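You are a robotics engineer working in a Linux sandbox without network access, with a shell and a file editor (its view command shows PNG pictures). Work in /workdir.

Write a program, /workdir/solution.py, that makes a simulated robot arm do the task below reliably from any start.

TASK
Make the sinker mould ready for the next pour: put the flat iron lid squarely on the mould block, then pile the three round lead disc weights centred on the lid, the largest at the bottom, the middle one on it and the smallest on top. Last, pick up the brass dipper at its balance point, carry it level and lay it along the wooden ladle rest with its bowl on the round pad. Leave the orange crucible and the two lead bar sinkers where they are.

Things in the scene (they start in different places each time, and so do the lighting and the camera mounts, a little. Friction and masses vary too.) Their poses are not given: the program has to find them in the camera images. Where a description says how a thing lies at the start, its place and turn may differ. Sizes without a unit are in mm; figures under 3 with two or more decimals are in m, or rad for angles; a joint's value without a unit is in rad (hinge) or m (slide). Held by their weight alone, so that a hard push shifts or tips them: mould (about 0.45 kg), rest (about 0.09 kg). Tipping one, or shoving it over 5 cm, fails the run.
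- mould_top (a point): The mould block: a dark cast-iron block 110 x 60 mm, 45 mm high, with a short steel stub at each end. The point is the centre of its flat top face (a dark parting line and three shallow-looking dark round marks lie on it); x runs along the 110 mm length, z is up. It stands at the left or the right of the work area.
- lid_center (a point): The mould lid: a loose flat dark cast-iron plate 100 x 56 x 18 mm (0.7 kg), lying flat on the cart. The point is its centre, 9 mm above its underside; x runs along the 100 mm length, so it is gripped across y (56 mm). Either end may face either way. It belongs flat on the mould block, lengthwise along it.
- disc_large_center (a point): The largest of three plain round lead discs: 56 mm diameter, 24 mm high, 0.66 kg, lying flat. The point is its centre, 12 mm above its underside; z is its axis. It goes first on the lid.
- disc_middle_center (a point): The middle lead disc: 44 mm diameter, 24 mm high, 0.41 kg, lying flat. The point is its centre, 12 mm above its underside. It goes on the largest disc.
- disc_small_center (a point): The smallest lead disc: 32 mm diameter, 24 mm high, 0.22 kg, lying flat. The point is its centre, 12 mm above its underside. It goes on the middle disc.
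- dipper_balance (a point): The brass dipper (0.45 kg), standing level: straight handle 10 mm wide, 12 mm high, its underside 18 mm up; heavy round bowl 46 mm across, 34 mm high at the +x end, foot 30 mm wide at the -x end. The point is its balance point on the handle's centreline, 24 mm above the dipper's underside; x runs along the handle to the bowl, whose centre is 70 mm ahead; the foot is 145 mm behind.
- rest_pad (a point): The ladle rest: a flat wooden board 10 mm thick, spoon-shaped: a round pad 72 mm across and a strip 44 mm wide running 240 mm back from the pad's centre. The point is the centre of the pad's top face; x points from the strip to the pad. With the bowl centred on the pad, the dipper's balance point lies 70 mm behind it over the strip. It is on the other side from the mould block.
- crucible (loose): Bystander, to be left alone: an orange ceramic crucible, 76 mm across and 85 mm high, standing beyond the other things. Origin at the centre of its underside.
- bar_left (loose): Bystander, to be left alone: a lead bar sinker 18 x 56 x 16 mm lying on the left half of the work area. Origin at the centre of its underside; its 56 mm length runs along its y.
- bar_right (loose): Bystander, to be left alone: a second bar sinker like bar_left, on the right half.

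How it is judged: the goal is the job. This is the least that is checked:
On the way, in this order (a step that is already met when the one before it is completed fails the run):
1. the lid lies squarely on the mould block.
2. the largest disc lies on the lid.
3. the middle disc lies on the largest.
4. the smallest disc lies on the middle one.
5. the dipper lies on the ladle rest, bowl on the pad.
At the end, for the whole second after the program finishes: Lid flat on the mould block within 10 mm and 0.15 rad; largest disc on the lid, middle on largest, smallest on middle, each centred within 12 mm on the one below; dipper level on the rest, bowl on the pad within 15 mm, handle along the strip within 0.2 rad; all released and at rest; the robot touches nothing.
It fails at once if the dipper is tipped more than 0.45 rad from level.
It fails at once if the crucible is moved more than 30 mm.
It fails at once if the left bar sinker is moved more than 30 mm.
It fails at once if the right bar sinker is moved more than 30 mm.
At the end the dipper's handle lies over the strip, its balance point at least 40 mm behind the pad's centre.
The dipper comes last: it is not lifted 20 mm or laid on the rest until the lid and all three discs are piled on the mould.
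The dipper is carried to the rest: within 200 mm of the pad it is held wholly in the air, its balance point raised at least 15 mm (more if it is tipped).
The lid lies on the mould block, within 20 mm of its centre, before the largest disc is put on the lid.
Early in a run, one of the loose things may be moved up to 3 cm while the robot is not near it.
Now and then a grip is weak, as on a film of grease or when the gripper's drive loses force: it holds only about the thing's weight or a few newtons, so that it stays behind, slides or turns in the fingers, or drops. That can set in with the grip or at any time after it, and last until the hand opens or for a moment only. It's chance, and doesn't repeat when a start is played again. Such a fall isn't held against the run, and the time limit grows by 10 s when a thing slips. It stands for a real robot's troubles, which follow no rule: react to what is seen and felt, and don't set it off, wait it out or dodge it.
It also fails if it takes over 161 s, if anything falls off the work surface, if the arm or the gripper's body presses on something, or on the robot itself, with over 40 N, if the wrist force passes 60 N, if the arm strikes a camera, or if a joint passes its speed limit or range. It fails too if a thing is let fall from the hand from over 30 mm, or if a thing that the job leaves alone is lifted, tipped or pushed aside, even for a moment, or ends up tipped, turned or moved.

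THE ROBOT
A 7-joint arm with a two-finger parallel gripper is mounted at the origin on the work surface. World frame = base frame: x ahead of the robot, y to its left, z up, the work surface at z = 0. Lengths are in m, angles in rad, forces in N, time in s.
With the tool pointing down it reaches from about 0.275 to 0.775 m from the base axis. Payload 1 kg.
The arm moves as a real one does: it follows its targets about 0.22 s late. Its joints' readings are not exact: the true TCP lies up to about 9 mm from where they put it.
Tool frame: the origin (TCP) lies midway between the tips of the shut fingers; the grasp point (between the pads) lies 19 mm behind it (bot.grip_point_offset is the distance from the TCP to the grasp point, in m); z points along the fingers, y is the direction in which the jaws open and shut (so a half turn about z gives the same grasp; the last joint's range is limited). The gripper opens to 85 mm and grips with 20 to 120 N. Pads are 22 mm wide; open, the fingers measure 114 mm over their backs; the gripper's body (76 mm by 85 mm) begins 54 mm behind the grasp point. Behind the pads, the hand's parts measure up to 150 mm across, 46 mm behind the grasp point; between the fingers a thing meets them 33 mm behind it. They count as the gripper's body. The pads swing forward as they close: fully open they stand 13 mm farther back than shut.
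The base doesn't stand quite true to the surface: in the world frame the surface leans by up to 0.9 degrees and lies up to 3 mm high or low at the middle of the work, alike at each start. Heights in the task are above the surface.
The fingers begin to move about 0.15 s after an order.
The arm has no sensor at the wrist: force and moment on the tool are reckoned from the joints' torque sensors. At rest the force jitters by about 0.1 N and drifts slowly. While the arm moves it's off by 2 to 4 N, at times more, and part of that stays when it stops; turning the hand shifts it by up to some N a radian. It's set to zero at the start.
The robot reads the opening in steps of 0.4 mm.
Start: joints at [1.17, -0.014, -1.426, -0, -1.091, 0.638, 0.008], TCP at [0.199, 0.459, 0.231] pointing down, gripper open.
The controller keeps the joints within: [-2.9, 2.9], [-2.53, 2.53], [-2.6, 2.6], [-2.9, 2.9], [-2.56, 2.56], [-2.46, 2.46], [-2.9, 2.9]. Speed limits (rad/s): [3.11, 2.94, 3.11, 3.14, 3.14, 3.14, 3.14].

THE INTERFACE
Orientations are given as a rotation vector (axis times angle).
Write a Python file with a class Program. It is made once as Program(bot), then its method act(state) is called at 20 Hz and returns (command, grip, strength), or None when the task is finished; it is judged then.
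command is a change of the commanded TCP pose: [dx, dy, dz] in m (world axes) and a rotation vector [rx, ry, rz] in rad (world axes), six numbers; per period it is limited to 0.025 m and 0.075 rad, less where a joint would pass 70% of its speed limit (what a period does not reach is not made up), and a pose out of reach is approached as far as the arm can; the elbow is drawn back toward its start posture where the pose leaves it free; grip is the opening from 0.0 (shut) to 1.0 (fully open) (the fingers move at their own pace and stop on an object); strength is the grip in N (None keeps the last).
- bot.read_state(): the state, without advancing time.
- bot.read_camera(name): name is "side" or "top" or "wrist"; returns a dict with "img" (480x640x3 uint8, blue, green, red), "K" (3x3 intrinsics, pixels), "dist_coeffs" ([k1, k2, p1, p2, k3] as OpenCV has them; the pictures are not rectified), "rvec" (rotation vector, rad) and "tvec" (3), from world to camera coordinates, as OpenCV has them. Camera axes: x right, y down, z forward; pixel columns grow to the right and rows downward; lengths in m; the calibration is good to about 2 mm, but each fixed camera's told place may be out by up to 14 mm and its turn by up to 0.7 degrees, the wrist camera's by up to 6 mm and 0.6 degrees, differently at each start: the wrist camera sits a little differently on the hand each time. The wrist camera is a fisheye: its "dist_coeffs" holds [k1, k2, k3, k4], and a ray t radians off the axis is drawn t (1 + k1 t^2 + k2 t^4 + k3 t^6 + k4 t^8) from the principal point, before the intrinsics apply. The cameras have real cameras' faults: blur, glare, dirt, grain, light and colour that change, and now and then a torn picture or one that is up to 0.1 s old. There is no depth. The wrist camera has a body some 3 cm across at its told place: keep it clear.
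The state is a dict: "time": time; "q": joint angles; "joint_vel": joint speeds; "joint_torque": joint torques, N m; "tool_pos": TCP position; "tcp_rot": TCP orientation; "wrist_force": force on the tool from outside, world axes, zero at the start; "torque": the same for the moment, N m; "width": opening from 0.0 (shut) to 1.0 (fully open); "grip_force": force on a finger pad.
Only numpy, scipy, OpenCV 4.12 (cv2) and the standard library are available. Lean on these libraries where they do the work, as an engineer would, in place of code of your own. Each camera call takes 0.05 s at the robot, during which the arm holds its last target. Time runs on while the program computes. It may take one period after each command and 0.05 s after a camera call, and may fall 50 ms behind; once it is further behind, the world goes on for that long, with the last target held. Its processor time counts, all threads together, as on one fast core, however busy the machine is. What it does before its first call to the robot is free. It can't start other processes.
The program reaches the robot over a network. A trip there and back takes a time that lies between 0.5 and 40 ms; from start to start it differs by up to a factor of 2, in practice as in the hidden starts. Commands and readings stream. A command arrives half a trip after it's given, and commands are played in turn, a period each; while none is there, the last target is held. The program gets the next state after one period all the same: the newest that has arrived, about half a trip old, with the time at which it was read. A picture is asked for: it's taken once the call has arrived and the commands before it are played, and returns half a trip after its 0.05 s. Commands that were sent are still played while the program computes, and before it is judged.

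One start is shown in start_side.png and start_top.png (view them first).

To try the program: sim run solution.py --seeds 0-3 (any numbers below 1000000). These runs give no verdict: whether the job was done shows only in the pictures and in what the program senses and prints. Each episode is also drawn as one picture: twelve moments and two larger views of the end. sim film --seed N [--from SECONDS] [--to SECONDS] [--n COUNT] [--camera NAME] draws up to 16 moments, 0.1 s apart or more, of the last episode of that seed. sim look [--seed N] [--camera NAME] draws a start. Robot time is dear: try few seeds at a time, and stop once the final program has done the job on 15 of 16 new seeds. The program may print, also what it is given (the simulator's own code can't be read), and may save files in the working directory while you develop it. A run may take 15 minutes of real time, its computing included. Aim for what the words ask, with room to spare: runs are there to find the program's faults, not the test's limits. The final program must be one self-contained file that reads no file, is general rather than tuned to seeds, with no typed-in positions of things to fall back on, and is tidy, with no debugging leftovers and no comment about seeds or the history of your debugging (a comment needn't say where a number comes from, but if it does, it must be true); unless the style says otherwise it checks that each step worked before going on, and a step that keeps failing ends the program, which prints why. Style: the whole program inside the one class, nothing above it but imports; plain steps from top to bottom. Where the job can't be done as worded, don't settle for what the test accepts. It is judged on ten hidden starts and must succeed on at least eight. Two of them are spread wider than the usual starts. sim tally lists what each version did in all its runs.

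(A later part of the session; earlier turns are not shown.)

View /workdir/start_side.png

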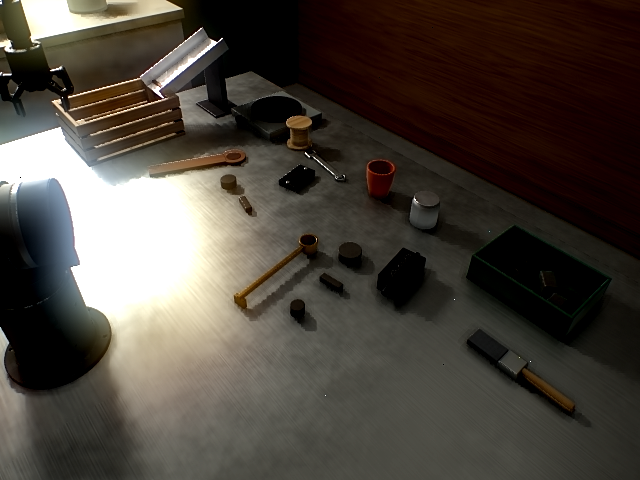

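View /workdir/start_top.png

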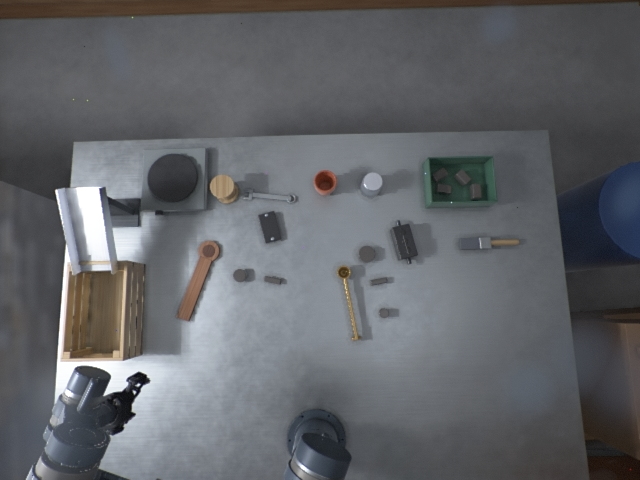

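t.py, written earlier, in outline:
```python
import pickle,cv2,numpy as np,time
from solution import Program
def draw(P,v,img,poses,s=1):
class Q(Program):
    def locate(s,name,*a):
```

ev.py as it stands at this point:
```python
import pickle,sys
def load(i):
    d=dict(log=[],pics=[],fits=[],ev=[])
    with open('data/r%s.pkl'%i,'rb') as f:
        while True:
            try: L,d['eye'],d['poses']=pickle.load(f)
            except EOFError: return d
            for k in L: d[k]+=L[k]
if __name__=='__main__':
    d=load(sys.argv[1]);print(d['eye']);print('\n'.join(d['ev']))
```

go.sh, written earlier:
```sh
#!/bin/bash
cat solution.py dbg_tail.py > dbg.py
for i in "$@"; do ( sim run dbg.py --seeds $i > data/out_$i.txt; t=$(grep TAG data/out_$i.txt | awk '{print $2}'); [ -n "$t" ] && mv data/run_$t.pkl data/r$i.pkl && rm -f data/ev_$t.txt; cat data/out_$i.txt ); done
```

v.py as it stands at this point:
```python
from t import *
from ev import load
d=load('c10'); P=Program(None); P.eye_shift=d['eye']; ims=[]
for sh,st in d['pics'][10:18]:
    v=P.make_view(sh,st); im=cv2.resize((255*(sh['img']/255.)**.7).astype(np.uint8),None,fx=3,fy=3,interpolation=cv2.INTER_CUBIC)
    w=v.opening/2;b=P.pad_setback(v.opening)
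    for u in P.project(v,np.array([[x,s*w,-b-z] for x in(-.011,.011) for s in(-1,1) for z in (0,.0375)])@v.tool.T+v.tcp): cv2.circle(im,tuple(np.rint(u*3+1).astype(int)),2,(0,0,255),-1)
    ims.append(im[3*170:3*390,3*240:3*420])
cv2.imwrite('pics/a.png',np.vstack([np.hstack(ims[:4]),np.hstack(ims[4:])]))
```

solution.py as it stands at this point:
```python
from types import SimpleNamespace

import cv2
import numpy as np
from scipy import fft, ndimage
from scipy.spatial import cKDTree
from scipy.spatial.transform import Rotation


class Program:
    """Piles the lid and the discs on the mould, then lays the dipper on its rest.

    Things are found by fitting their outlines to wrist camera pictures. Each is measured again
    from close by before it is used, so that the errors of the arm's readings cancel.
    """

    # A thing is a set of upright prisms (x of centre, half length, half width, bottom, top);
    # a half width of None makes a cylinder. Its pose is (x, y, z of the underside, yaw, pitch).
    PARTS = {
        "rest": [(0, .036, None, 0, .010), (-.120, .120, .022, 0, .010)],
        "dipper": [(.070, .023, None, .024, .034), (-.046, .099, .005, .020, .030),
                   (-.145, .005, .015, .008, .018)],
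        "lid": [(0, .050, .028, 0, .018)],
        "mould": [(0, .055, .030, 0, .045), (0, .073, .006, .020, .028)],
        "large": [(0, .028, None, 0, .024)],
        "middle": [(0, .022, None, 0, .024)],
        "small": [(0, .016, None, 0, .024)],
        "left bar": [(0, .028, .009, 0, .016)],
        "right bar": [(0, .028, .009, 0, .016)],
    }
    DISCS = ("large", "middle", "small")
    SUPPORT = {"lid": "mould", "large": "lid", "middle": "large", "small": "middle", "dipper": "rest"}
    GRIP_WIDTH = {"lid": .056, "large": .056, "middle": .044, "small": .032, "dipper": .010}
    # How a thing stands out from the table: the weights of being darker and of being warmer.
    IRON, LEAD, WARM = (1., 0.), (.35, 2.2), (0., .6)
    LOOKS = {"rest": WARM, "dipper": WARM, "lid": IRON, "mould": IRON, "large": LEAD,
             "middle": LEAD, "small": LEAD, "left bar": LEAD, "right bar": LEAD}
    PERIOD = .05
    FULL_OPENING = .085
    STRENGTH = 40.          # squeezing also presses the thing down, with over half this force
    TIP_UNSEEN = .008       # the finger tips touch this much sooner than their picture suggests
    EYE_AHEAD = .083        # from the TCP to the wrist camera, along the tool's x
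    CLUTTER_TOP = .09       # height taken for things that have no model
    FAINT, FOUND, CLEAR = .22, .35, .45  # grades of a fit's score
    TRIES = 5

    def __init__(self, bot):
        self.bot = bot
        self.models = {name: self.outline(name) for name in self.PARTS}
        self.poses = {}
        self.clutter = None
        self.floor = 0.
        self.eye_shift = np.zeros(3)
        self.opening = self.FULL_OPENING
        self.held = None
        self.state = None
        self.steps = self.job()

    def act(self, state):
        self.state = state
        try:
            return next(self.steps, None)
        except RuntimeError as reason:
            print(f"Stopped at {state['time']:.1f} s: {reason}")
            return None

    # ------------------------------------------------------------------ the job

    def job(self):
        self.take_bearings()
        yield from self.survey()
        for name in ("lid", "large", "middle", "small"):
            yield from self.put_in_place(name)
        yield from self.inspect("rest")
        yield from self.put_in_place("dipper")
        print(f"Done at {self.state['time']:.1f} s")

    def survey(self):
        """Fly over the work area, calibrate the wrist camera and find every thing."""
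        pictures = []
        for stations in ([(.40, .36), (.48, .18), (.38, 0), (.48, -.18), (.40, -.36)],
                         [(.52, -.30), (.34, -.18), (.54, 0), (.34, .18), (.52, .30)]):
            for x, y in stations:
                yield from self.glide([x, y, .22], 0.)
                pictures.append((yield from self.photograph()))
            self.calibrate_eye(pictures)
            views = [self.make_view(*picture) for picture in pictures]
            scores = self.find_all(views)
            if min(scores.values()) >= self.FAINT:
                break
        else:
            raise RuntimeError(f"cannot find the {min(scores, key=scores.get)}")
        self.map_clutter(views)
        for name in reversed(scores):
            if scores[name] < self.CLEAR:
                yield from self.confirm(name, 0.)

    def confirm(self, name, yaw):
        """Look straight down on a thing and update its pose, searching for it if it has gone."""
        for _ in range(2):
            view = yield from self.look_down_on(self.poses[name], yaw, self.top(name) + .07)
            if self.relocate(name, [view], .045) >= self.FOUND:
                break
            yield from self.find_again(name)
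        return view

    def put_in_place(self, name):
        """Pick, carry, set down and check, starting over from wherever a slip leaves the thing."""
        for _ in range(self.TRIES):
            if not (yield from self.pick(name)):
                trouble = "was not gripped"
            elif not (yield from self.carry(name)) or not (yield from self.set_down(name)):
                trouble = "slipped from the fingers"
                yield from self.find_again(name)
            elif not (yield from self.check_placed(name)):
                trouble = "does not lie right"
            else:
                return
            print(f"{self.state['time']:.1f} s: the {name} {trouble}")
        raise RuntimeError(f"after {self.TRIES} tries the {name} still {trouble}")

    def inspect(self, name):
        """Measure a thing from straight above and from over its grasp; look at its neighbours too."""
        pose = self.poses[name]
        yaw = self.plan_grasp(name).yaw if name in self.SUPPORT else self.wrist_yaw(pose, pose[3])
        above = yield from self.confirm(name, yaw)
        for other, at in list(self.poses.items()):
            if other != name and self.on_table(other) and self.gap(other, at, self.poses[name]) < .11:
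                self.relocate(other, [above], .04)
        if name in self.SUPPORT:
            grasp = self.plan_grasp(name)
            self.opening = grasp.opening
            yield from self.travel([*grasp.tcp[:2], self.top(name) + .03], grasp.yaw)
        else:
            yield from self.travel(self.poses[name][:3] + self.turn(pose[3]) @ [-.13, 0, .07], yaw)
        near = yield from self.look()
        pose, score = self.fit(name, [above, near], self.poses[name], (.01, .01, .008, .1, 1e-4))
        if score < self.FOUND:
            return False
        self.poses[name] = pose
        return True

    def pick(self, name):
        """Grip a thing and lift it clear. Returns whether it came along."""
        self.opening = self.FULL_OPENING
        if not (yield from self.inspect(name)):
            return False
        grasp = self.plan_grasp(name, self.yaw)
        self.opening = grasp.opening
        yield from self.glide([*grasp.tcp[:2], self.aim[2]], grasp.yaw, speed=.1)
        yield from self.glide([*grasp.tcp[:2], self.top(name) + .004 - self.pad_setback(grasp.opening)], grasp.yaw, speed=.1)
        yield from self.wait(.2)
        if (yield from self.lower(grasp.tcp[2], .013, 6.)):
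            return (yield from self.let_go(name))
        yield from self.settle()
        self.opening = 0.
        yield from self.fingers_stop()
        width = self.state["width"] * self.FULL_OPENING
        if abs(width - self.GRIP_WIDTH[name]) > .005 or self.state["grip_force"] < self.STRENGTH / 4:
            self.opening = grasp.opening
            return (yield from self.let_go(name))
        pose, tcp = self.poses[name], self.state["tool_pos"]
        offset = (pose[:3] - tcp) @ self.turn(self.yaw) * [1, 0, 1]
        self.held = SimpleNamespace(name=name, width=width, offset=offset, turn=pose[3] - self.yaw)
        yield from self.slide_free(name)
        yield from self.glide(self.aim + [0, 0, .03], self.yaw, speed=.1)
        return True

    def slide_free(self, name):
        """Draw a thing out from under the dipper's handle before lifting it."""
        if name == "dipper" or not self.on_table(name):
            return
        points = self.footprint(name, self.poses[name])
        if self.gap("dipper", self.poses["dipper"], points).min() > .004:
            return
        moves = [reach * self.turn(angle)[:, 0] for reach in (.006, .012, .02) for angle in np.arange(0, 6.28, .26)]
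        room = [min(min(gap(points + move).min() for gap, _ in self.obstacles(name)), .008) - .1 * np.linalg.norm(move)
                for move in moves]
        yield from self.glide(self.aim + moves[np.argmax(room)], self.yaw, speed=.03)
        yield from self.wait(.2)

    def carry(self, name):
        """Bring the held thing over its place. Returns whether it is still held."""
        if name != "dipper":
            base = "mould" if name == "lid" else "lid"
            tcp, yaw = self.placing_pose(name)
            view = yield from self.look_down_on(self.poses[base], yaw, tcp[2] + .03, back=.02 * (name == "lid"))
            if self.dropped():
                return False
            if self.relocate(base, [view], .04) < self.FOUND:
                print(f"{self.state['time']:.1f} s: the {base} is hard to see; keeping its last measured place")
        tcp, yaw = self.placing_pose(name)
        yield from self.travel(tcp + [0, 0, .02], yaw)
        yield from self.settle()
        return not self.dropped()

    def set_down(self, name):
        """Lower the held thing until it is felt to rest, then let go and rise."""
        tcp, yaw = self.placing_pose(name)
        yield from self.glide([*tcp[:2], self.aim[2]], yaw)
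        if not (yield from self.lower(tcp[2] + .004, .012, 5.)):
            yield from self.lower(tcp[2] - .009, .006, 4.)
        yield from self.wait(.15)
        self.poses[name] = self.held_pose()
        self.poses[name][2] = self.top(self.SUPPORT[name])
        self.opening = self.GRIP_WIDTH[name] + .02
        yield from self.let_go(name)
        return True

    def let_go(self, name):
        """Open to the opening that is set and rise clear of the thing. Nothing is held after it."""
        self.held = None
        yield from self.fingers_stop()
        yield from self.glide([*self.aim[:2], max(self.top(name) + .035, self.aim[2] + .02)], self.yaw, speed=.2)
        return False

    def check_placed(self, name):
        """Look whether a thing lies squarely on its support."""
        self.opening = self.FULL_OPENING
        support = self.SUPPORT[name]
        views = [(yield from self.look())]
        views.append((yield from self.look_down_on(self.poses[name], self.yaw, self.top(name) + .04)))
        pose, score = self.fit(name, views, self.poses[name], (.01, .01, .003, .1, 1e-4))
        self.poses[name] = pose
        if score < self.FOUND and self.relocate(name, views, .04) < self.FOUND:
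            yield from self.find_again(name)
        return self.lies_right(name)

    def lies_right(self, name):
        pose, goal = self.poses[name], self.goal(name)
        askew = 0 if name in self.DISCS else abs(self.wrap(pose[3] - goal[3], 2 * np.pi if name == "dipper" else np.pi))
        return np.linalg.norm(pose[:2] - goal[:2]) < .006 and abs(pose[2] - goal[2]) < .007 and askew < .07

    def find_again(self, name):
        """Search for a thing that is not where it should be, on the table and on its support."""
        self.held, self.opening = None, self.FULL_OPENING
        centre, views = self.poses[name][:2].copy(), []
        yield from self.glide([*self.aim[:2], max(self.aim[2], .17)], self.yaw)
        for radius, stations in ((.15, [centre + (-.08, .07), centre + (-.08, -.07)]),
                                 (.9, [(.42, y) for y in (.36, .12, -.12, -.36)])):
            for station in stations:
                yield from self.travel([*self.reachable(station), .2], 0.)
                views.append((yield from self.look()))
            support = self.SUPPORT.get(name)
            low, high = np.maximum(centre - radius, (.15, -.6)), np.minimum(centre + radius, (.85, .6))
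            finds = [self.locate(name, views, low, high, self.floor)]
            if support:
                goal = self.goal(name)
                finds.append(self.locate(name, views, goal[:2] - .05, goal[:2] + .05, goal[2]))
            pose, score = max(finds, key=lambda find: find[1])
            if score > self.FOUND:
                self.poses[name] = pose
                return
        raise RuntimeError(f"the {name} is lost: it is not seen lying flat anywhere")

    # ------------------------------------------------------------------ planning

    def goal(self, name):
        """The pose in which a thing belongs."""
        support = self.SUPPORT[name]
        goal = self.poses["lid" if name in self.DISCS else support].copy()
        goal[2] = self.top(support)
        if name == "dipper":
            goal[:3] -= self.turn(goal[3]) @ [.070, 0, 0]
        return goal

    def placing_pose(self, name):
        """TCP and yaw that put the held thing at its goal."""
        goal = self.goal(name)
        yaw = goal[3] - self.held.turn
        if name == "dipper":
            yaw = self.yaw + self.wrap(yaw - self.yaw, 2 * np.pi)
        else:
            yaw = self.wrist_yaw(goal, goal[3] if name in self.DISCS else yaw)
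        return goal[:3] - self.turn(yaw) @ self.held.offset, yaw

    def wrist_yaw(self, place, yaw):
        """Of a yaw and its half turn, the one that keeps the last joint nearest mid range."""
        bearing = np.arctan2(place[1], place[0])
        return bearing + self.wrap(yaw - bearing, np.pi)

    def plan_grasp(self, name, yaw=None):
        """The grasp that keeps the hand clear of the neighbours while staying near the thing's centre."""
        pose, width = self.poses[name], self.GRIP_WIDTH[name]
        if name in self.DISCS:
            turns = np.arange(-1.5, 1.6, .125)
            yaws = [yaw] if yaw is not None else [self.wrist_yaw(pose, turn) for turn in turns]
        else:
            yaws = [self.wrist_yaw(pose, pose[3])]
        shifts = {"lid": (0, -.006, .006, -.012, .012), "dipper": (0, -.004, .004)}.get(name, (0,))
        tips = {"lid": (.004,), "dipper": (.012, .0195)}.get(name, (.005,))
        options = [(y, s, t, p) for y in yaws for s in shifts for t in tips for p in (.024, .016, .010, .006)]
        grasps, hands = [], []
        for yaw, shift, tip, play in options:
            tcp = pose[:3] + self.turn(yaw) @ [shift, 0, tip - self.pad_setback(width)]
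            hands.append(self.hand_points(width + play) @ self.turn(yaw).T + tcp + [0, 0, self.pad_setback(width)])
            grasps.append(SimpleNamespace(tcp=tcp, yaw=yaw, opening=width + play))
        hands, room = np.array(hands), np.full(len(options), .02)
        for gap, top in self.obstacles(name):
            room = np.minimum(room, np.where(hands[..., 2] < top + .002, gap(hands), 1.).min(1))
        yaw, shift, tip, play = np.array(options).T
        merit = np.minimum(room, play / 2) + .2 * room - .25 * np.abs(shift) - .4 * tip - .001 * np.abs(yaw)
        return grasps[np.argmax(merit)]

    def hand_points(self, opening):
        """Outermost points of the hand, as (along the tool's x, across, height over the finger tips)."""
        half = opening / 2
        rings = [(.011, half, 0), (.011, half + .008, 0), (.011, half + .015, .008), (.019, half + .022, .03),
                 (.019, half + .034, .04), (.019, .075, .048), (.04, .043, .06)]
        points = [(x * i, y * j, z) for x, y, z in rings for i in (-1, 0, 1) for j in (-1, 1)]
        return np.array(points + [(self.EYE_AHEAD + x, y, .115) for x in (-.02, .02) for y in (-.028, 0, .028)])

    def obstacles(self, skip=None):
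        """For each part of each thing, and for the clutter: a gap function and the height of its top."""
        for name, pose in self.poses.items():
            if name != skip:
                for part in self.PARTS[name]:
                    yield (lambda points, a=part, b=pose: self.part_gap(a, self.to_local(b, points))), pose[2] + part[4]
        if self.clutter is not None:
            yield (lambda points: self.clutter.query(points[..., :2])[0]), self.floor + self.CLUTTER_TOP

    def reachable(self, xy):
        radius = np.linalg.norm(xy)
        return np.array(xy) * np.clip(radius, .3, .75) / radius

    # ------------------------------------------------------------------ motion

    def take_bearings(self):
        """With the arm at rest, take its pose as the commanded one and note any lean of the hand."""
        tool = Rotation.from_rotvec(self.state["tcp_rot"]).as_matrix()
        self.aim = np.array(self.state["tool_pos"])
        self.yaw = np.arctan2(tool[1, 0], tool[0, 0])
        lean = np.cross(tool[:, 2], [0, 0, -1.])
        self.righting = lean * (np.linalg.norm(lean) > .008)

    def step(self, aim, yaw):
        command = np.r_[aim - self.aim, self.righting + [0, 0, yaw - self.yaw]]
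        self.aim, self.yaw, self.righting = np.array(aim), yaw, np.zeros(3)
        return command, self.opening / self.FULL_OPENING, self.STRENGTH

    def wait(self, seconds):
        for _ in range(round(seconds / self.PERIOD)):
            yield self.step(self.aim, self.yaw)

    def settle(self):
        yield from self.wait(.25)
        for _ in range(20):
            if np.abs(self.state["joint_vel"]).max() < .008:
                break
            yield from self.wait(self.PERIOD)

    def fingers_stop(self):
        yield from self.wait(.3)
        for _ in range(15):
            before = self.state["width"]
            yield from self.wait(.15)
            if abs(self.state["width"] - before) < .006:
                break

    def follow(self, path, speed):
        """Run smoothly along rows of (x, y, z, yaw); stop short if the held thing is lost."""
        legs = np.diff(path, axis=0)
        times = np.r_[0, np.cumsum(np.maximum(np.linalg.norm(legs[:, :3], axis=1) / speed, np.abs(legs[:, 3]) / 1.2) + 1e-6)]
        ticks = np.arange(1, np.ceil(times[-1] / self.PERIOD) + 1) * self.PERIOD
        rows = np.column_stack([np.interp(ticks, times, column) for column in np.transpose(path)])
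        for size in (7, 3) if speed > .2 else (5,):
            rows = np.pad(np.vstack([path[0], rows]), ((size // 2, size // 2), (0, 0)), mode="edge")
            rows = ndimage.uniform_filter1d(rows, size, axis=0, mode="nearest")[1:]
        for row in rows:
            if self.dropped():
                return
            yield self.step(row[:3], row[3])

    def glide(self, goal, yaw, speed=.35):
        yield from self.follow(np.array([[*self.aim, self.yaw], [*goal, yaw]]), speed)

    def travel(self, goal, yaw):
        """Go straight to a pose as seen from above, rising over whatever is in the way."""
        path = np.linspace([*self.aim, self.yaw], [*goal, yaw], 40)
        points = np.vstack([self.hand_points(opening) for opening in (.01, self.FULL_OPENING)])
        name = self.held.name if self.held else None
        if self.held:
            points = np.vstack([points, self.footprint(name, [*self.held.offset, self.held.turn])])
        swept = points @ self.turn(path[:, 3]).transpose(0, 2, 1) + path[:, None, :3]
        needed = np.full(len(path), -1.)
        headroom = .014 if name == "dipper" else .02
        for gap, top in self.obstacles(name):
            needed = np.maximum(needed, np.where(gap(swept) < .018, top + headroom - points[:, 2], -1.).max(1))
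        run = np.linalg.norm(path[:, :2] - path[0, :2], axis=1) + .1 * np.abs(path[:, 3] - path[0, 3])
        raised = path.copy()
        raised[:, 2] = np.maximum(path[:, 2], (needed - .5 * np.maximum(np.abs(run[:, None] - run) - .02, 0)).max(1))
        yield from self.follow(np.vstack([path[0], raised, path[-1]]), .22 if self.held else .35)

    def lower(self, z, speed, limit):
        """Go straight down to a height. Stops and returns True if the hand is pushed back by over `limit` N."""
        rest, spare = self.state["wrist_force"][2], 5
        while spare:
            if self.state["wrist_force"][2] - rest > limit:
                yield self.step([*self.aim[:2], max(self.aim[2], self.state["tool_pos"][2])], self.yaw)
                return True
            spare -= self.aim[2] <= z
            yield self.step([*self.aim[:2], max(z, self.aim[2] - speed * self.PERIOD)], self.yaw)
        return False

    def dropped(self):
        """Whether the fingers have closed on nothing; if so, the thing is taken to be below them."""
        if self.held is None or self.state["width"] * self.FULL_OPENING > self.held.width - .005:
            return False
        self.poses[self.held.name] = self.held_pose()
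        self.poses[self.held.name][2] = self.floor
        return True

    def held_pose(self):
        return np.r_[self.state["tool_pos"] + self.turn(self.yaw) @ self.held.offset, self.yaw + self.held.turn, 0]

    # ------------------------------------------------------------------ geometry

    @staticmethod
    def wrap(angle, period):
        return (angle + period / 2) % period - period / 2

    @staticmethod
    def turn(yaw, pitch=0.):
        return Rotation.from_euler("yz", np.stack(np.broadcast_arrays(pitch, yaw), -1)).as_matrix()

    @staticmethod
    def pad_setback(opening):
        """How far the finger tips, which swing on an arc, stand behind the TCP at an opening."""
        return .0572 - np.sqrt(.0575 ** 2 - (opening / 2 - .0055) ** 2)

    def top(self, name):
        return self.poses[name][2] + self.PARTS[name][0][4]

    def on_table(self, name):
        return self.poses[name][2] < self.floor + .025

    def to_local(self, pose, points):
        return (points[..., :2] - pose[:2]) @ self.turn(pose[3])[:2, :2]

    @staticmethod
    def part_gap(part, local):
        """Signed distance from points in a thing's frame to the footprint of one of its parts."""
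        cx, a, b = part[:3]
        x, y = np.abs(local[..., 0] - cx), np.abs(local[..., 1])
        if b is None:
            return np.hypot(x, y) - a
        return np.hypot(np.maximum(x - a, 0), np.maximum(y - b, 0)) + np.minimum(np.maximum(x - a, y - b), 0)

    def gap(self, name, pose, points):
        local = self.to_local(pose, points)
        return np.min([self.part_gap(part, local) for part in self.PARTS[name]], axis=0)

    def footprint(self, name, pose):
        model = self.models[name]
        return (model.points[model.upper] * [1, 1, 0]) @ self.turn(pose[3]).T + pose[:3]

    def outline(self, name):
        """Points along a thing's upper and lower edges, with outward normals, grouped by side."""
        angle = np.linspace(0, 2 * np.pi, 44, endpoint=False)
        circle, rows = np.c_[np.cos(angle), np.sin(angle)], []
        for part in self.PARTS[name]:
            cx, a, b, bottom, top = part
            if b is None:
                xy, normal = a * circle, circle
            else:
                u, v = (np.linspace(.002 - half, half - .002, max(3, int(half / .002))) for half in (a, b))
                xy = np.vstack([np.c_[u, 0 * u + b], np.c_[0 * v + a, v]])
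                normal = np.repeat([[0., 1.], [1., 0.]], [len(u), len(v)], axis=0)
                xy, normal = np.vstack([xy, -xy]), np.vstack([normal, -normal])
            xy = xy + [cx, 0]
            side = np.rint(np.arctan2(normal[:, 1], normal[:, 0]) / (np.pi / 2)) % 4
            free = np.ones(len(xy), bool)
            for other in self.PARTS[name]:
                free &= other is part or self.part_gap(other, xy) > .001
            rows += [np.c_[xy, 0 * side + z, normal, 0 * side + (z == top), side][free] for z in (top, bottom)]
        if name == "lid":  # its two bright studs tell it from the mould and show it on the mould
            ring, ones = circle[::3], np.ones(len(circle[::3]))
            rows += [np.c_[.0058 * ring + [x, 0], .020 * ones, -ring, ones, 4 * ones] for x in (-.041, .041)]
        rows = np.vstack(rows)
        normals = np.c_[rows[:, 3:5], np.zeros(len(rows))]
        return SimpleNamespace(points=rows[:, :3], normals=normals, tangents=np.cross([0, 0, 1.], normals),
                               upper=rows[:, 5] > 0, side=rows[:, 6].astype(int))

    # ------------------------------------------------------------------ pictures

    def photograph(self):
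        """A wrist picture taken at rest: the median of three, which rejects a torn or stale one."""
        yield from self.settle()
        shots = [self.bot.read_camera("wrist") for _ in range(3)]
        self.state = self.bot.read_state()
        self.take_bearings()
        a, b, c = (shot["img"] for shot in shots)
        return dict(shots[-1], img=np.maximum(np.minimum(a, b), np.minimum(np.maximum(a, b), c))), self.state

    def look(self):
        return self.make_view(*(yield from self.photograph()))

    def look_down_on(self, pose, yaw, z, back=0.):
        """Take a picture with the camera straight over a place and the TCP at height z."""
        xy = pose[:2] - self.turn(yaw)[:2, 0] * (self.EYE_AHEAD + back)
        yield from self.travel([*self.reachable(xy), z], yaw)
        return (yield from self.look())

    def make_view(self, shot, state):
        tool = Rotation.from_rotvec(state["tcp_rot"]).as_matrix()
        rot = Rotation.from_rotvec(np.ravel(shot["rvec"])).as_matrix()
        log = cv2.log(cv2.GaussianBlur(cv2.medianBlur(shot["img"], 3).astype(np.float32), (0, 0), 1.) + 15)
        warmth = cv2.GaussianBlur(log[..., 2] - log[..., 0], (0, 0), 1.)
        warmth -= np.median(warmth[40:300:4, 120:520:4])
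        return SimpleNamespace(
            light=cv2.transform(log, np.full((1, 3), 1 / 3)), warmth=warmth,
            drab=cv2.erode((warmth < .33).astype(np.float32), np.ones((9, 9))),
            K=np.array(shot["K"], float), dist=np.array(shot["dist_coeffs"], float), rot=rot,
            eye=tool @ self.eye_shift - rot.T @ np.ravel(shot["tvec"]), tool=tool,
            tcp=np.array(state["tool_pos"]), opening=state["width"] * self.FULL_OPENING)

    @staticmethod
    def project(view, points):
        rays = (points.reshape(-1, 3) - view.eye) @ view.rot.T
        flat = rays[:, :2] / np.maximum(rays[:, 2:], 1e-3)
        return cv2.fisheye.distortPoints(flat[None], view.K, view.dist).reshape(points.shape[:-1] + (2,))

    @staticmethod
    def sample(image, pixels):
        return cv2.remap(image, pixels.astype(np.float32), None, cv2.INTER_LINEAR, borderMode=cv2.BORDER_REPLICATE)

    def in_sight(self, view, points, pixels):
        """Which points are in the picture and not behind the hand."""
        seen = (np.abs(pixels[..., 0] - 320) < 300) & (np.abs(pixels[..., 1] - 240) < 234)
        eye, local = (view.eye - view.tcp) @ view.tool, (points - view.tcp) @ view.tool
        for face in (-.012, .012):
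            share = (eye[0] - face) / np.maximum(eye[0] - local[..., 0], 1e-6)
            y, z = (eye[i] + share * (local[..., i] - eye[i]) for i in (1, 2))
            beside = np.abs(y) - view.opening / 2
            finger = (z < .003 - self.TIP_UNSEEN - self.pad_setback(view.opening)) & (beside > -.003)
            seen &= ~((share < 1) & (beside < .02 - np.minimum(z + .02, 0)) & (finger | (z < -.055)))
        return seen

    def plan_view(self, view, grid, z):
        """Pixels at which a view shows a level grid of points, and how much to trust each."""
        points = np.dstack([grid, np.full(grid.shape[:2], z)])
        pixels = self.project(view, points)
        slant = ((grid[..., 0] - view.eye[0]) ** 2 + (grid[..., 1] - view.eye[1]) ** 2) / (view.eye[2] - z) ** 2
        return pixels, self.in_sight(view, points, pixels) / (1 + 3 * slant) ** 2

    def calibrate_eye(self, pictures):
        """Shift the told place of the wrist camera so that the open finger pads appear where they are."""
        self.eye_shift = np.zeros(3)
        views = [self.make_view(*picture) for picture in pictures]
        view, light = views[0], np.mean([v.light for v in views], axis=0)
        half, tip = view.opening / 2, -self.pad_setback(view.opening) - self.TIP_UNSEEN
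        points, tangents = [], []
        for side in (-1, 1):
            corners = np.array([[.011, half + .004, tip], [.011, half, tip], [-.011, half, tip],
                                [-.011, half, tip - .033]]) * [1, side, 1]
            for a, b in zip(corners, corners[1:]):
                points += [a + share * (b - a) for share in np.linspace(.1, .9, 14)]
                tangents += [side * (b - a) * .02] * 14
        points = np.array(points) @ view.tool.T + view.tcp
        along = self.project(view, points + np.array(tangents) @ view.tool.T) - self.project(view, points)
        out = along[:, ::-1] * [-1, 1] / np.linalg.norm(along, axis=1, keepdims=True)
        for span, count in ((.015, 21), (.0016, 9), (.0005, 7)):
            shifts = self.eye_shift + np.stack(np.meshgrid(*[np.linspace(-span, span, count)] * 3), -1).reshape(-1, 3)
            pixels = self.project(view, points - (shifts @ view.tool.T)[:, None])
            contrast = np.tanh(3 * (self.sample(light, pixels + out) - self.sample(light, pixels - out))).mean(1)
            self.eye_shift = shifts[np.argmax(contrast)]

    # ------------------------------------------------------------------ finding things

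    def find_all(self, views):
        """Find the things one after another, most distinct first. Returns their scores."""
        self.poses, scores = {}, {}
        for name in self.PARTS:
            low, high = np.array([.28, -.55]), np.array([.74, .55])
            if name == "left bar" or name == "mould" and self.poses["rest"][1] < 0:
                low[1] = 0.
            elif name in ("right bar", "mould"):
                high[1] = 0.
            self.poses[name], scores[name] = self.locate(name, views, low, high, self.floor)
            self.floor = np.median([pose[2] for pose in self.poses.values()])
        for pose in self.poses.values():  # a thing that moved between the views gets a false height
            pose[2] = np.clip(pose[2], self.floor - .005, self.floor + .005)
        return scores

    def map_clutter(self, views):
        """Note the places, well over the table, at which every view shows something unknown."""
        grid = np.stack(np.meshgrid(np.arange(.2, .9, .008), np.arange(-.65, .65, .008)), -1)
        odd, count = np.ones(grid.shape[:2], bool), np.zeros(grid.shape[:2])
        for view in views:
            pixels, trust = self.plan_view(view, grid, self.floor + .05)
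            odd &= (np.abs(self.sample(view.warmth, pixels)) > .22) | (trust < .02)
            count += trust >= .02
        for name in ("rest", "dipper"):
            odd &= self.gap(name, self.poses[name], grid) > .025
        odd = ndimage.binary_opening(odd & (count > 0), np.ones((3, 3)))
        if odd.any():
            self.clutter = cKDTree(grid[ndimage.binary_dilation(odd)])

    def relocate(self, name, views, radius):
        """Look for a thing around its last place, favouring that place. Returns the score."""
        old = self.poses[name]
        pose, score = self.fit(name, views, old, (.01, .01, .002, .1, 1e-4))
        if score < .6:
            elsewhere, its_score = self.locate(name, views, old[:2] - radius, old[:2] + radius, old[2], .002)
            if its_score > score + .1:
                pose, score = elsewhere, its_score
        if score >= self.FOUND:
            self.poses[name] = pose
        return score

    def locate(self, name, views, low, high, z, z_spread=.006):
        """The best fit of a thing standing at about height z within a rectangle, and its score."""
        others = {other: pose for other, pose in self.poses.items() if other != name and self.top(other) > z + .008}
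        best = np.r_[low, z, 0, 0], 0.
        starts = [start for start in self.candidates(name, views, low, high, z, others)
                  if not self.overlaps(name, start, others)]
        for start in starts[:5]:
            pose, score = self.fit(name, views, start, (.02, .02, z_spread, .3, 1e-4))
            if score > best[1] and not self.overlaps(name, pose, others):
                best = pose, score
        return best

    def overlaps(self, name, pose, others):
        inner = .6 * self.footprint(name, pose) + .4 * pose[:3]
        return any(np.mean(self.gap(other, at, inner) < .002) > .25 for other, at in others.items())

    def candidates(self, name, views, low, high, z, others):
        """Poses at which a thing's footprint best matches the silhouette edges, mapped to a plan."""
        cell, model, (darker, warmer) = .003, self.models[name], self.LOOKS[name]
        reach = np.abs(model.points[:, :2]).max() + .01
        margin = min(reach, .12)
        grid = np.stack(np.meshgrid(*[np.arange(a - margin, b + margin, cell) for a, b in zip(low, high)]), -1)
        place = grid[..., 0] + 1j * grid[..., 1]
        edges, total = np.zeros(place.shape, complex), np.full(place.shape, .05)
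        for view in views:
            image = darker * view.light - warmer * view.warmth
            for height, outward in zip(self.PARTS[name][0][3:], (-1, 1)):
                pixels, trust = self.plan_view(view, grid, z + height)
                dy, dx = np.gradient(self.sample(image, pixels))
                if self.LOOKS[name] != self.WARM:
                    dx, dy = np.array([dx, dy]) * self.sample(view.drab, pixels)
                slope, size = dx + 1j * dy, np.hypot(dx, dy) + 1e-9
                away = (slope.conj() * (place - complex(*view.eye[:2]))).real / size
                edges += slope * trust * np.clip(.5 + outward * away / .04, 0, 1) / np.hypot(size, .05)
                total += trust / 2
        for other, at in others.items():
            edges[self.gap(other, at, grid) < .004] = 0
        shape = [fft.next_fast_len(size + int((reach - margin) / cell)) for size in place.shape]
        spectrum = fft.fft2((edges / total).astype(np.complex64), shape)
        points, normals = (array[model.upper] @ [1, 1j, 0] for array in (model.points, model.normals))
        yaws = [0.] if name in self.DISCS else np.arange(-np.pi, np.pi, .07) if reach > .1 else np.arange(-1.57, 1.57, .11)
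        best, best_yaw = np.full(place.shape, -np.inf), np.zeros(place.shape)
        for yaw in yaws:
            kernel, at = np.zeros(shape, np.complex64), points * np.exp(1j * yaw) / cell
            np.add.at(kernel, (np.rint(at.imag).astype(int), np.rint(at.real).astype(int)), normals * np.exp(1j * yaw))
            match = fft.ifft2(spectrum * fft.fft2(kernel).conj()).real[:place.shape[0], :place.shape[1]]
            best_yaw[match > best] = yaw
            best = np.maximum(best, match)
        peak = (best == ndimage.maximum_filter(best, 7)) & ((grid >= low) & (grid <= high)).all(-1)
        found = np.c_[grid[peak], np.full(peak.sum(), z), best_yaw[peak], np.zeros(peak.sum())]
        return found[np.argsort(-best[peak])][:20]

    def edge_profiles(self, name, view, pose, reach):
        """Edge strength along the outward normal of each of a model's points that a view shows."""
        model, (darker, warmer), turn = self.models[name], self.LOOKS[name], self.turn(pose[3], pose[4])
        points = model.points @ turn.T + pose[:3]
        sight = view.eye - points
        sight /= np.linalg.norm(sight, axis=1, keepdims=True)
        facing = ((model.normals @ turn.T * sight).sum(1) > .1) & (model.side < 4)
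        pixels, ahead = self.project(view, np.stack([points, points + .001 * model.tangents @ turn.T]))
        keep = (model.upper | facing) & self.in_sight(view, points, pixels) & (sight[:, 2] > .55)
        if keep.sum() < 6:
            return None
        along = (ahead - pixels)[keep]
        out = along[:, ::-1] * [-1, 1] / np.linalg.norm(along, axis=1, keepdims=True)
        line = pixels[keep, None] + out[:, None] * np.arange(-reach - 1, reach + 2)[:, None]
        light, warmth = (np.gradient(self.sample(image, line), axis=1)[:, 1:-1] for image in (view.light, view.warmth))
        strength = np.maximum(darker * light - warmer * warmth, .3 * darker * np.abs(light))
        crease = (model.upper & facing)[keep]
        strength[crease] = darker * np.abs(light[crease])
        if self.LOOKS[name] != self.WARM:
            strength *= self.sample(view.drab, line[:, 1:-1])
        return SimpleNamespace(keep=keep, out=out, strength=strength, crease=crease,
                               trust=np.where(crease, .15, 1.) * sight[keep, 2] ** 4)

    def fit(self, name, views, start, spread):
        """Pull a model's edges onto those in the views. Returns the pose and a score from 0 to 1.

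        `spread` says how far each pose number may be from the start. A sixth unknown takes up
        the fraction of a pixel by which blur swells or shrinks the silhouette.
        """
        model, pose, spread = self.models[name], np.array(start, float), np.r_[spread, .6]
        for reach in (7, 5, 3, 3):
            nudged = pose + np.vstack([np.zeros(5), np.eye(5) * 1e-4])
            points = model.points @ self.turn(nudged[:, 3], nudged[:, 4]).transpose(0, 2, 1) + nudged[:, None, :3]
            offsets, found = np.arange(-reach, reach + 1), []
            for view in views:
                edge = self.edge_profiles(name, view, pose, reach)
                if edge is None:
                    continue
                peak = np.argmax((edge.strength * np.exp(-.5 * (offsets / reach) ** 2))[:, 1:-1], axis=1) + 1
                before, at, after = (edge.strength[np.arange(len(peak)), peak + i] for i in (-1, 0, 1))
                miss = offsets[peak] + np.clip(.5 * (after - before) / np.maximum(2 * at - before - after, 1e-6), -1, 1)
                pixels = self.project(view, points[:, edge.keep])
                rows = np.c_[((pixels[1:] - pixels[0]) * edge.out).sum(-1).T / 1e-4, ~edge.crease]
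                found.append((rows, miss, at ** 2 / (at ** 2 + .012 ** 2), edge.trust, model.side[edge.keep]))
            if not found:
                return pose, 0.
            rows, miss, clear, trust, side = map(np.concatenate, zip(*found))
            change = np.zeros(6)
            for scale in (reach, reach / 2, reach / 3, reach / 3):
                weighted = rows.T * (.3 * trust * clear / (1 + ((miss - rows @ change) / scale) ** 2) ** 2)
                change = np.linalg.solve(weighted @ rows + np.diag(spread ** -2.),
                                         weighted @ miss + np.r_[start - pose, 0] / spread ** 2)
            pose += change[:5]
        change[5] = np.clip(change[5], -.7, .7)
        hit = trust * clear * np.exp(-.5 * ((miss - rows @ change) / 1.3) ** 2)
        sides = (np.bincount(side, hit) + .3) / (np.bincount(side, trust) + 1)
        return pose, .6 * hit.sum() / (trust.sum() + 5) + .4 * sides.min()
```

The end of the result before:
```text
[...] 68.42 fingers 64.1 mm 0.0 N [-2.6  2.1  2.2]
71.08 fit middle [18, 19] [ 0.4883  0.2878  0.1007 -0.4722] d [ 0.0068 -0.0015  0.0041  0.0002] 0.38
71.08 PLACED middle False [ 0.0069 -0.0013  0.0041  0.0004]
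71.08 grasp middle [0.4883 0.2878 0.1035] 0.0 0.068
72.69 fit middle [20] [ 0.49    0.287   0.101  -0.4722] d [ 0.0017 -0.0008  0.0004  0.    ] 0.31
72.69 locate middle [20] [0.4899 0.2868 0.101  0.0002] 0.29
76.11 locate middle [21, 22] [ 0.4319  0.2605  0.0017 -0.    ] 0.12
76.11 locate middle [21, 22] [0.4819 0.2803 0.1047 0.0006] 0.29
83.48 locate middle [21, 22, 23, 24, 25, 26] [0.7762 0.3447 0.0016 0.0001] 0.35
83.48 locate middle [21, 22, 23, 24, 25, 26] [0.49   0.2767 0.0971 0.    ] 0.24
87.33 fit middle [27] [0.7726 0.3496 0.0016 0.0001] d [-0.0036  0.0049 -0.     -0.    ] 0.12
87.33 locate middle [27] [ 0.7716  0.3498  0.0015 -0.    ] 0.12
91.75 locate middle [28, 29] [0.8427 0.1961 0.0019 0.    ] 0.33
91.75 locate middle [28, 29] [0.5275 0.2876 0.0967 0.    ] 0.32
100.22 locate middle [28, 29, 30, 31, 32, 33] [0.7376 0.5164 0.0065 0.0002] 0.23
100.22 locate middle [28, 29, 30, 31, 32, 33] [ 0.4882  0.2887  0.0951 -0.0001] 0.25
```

```bash
cd /workdir; cat > show.py <<'E'
from t import *
from ev import load
import sys
d=load(sys.argv[1]); P=Program(None); P.eye_shift=d['eye']; ims=[]
for k in map(int,sys.argv[2:]):
    sh,st=d['pics'][k]; v=P.make_view(sh,st); g=(255*(sh['img']/255.)**.7).astype(np.uint8)
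    fs=[f for f in d['fits'] if k in f[1]]
    im=draw(P,v,g,{f[0]:f[2] for f in fs[::-1] if f[4] is not None},2)[2*70:2*350,2*200:2*440]
    cv2.putText(im,str(k),(5,20),0,.7,(0,255,255)); ims.append(im)
while len(ims)%4: ims.append(ims[0]*0)
cv2.imwrite('pics/a.png',np.vstack([np.hstack(ims[i:i+4]) for i in range(0,len(ims),4)]))
E
python3 show.py 11 7 8 9 12 13 14 17 18 19 20 10 11
```

View /workdir/pics/a.png

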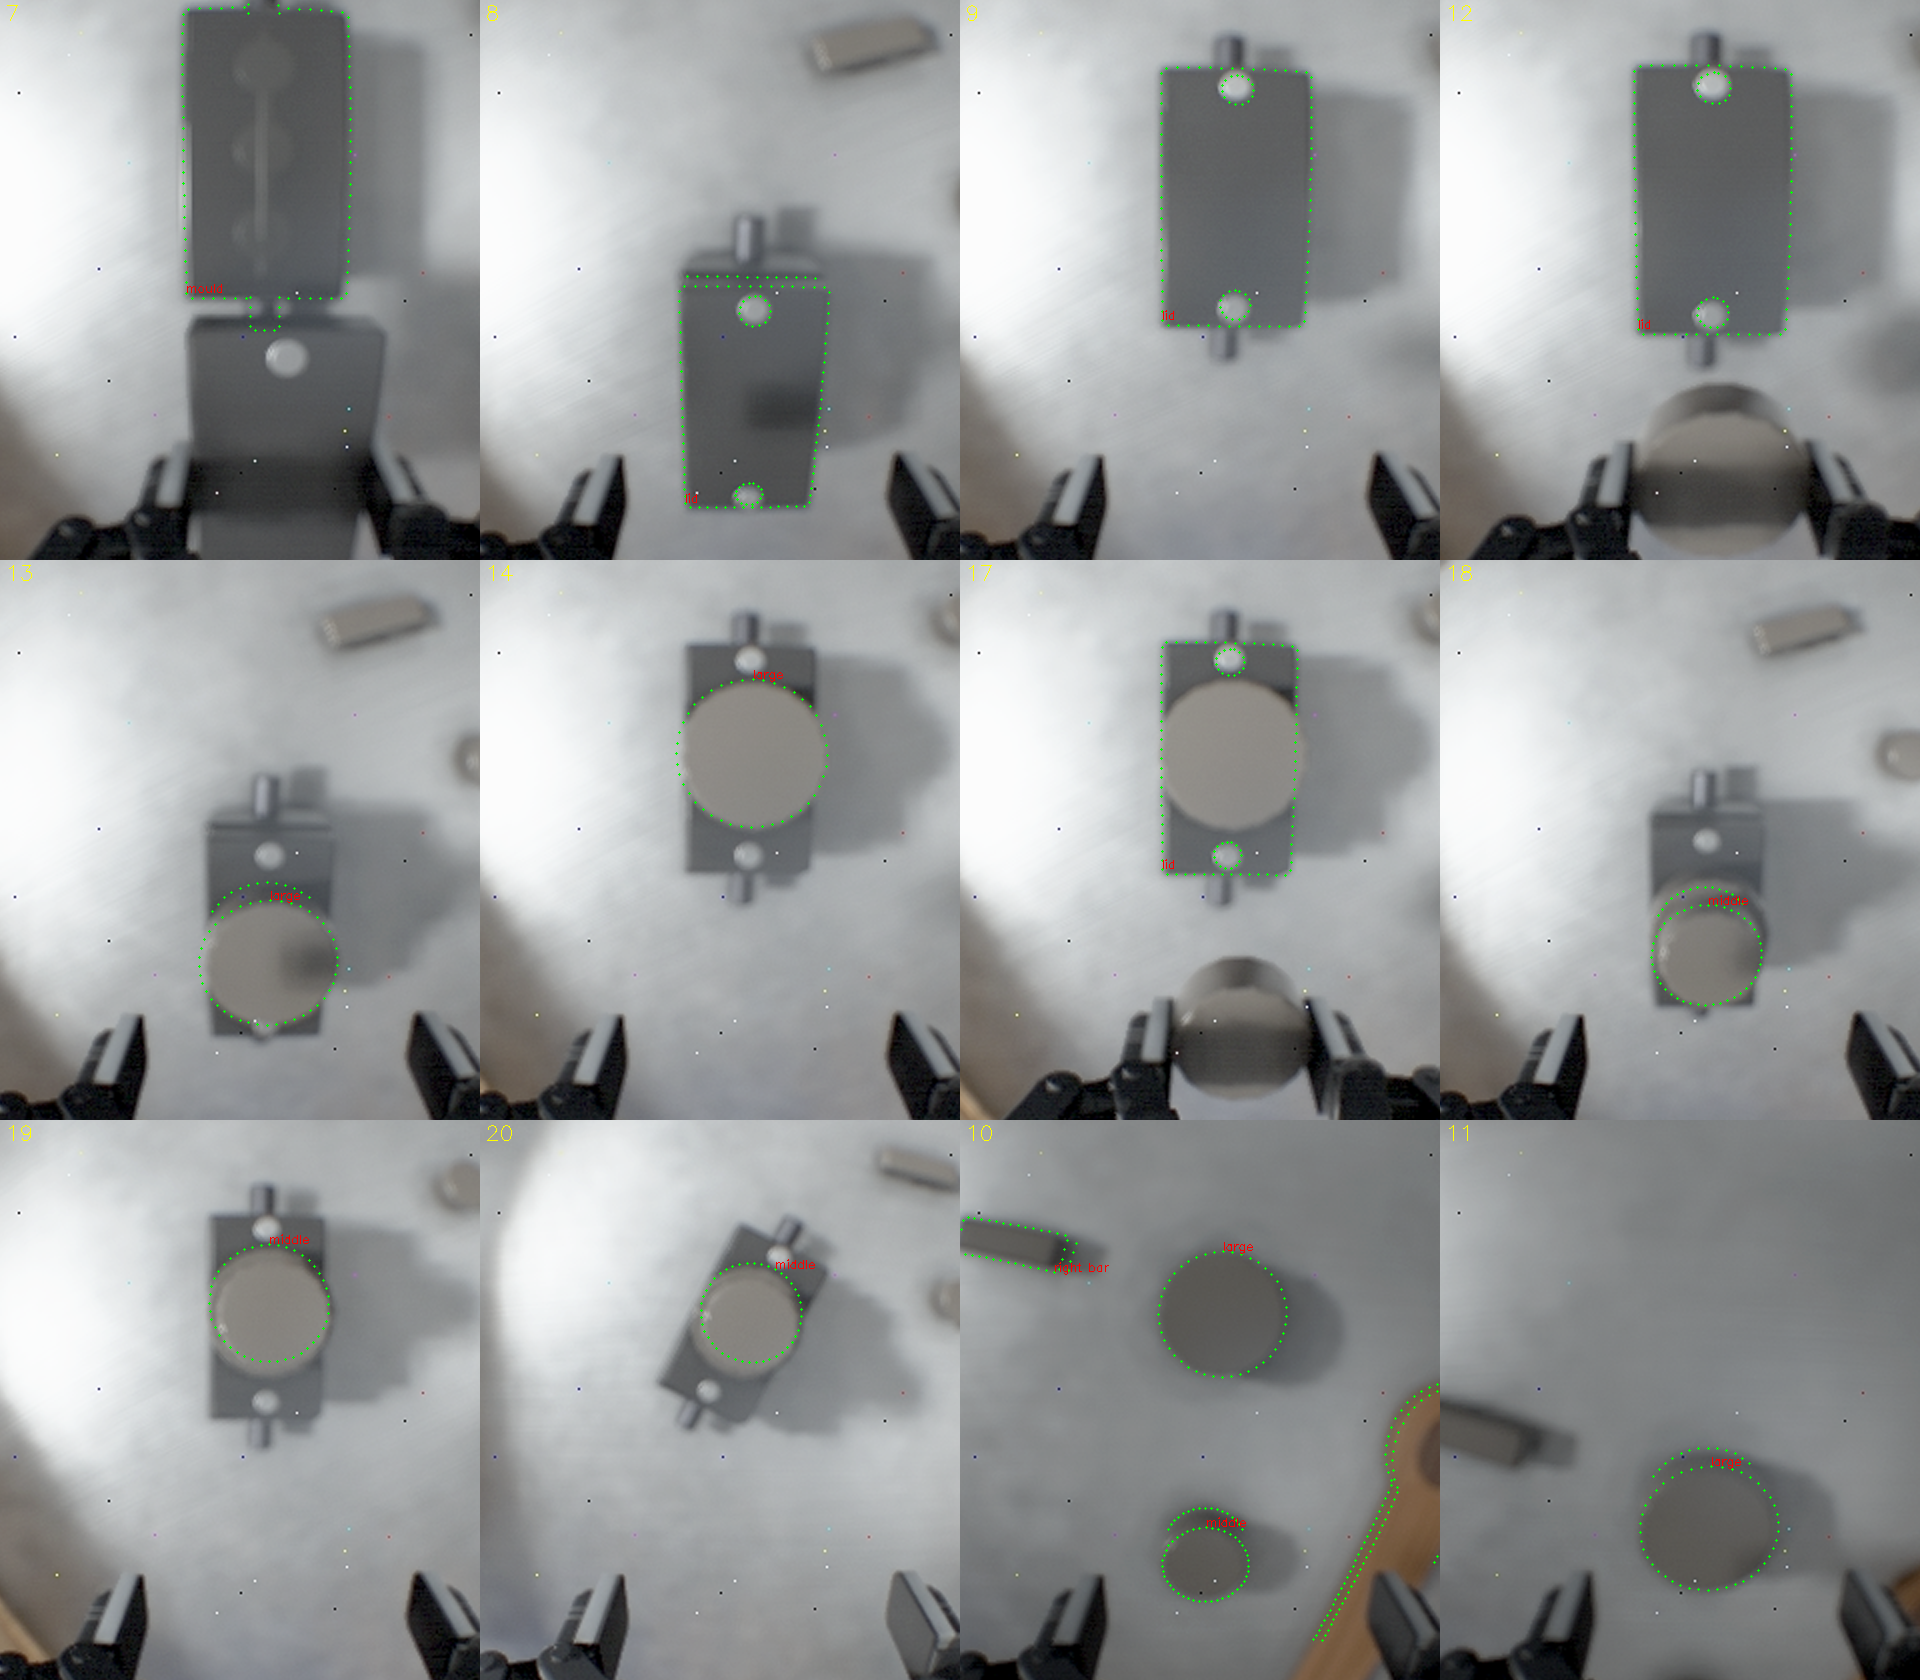

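```bash
cd /workdir; cat > rep.py <<'E'
s=open('solution.py').read()
def rep(a,b):
    global s
    assert a in s,a
    s=s.replace(a,b)
def cut(a,b,new):
    global s
    i=s.index(a);j=s.index(b,i); s=s[:i]+new+s[j:]
def done(): open('solution.py','w').write(s)
E
python3 - <<'E'
from rep import *
rep('back=.02 * (name == "lid"))','back=.045 if name == "lid" else .025)')
cut('''        views = [(yield from self.look())]''','''    def lies_right''','''        pose = self.poses[name]
        views = [(yield from self.look())]
        views.append((yield from self.look_down_on(pose, self.yaw, self.aim[2], aside=-.11 * np.sign(pose[1]))))
        if self.relocate(name, views, .03) < self.FOUND:
            yield from self.find_again(name)
        return self.lies_right(name)

''')
rep("        support = self.SUPPORT[name]\n        pose = self.poses[name]","        pose = self.poses[name]")
rep('''back=0.):
        """Take a picture with the camera straight over a place and the TCP at height z."""
        xy = pose[:2] - self.turn(yaw)[:2, 0] * (self.EYE_AHEAD + back)''','''back=0., aside=0.):
        """Take a picture with the camera over a place, or back or aside from it, and the TCP at height z."""
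        xy = pose[:2] + self.turn(yaw)[:2, :2] @ [-self.EYE_AHEAD - back, aside]''')
rep('''        self.poses[name][2] = self.top(self.SUPPORT[name])
''','''        if name != "lid" or abs(self.poses[name][2] - self.top("mould")) > .005:
            self.poses[name][2] = self.top(self.SUPPORT[name])
''')
rep('''        if self.LOOKS[name] != self.WARM:
            strength *=''','''        trust = np.where(crease, .15, 1.) * sight[keep, 2] ** 4
        if self.piled(name, pose[2]):  # lead against lead shows only by its shading
            strength, trust = np.maximum(strength, .8 * np.abs(light)), sight[keep, 2]
        if self.LOOKS[name] != self.WARM:
            strength *=''')
rep('''crease=crease,
                               trust=np.where(crease, .15, 1.) * sight[keep, 2] ** 4)''','crease=crease, trust=trust)')
rep('''    def to_local(''','''    def piled(self, name, z):
        return name in self.DISCS and z > self.floor + .04

    def to_local(''')
rep('''        for reach in (7, 5, 3, 3):''','''        reaches = (7, 5, 3, 3)
        if self.piled(name, pose[2]):  # its height is known, and the rim below is only a few pixels away
            reaches, spread[2] = (4, 3, 3), .0004
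        for reach in reaches:''')
rep('''        starts = [start for start in self.candidates(name, views, low, high, z, others)
                  if not self.overlaps(name, start, others)]
        for start in starts[:5]:''','''        if self.piled(name, z):
            centre, steps = (low + high) / 2, np.arange(-.018, .019, .006)
            starts = [np.r_[centre + (x, y), z, 0, 0] for x in steps for y in steps]
        else:
            starts = [start for start in self.candidates(name, views, low, high, z, others)
                      if not self.overlaps(name, start, others)][:5]
        for start in starts:''')
rep("if score < .6:","if score < .55:")
rep('.get(name, (.005,))','.get(name, (.006,))')
rep('{"lid": (.004,),','{"lid": (.0045,),')
done()
E
cat > refit.py <<'E'
from t import *
from ev import load
import sys
d=load(sys.argv[1]); P=Program(None); P.eye_shift=d['eye']
V=[P.make_view(*p) for p in d['pics']]
for n,ids,z in [('large',[13,14],.0685),('middle',[18,19],.0925),('middle',[20],.0925),('middle',[13,14],.0925),('small',[18,19],.1165),('large',[8,9],.0685)]:
    p=np.array([.4817,.2888,z,0,0]); print(n,ids,P.fit(n,[V[i] for i in ids],p,(.01,.01,.002,.1,1e-4)),P.locate(n,[V[i] for i in ids],p[:2]-.03,p[:2]+.03,z))
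E
python3 refit.py 11; ./go.sh 3; python3 ev.py 3
```

```text
large [13, 14] (array([ 0.4827,  0.2879,  0.0686,  0.0003, -0.    ]), np.float64(0.6227671216370942)) (array([ 0.4828,  0.2879,  0.0686,  0.0028, -0.    ]), np.float64(0.6270339944266914))
middle [18, 19] (array([0.4822, 0.2897, 0.0925, 0.0001, 0.    ]), np.float64(0.5002095962387978)) (array([0.4816, 0.2883, 0.0925, 0.0003, 0.    ]), np.float64(0.5981350504398055))
middle [20] (array([0.483 , 0.2899, 0.0925, 0.    , 0.    ]), np.float64(0.5521985138356137)) (array([ 0.483 ,  0.2881,  0.0925,  0.    , -0.    ]), np.float64(0.6276797900636244))
middle [13, 14] (array([ 0.483 ,  0.291 ,  0.0925, -0.    , -0.    ]), np.float64(0.23398451744104193)) (array([ 0.4872,  0.2893,  0.0925,  0.0008, -0.    ]), np.float64(0.3236260206611058))
small [18, 19] (array([ 0.4814,  0.2891,  0.1165, -0.    , -0.    ]), np.float64(0.1582847049823517)) (array([0.4916, 0.292 , 0.1165, 0.0002, 0.    ]), np.float64(0.3089180814040005))
large [8, 9] (array([ 0.48  ,  0.2894,  0.0685, -0.    , -0.    ]), np.float64(0.1436012329712021)) (array([ 0.4757,  0.2898,  0.0685,  0.0006, -0.    ]), np.float64(0.20664368660840363))
seed 3: ran (30.67 s, 1.73 s of it while the program computed)
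  peaks (forces smoothed over 0.04 s; joint_speed as a share of its limit): {'wrist_N': 1.05, 'joint_speed': 0.37}
  printed:
    TAG ba66fe
    Stopped at 28.9 s: the middle is lost: it is not seen lying flat anywhere
seed 3 drawn, picture: /workdir/pics/film_14_3.png
1 run
[ 0.00133333 -0.00133333 -0.00173333]
9.26 locate rest [0, 1, 2, 3, 4] [ 0.4866  0.3048  0.0075 -0.2826] 0.64
9.26 locate dipper [0, 1, 2, 3, 4] [0.5271 0.0255 0.0057 0.0891] 0.56
9.26 locate lid [0, 1, 2, 3, 4] [ 0.5569 -0.2888  0.0072  0.084 ] 0.35
9.26 locate mould [0, 1, 2, 3, 4] [ 0.5806 -0.0966  0.0003 -1.407 ] 0.22
9.26 locate large [0, 1, 2, 3, 4] [ 0.4864 -0.1473  0.0017 -0.0003] 0.61
9.26 locate middle [0, 1, 2, 3, 4] [0.7529 0.5091 0.006  0.0001] 0.25
9.26 locate small [0, 1, 2, 3, 4] [ 0.6566  0.2338  0.0036 -0.0001] 0.61
9.26 locate left bar [0, 1, 2, 3, 4] [ 0.5595  0.1059  0.001  -1.4795] 0.52
9.26 locate right bar [0, 1, 2, 3, 4] [ 0.7255 -0.4286  0.0029 -1.5836] 0.35
12.78 fit right bar [5] [ 0.7284 -0.4284  0.0029 -1.5911] d [ 0.0029  0.0002 -0.     -0.0075] 0.22
12.78 locate right bar [5] [ 0.7388 -0.4284  0.0028 -1.5746] 0.4
16.69 fit middle [6] [0.7588 0.5109 0.006  0.0001] d [0.0059 0.0019 0.     0.    ] 0.15
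16.69 locate middle [6] [ 0.7718  0.5243  0.006  -0.    ] 0.2
20.84 locate middle [7, 8] [0.7636 0.5285 0.0042 0.    ] 0.26
20.84 locate middle [7, 8] [ 0.5069 -0.3388  0.0257  0.    ] 0.0
29.11 locate middle [7, 8, 9, 10, 11, 12] [0.7397 0.5159 0.0055 0.0002] 0.26
29.11 locate middle [7, 8, 9, 10, 11, 12] [ 0.5241 -0.3028  0.019  -0.0004] 0.22
```

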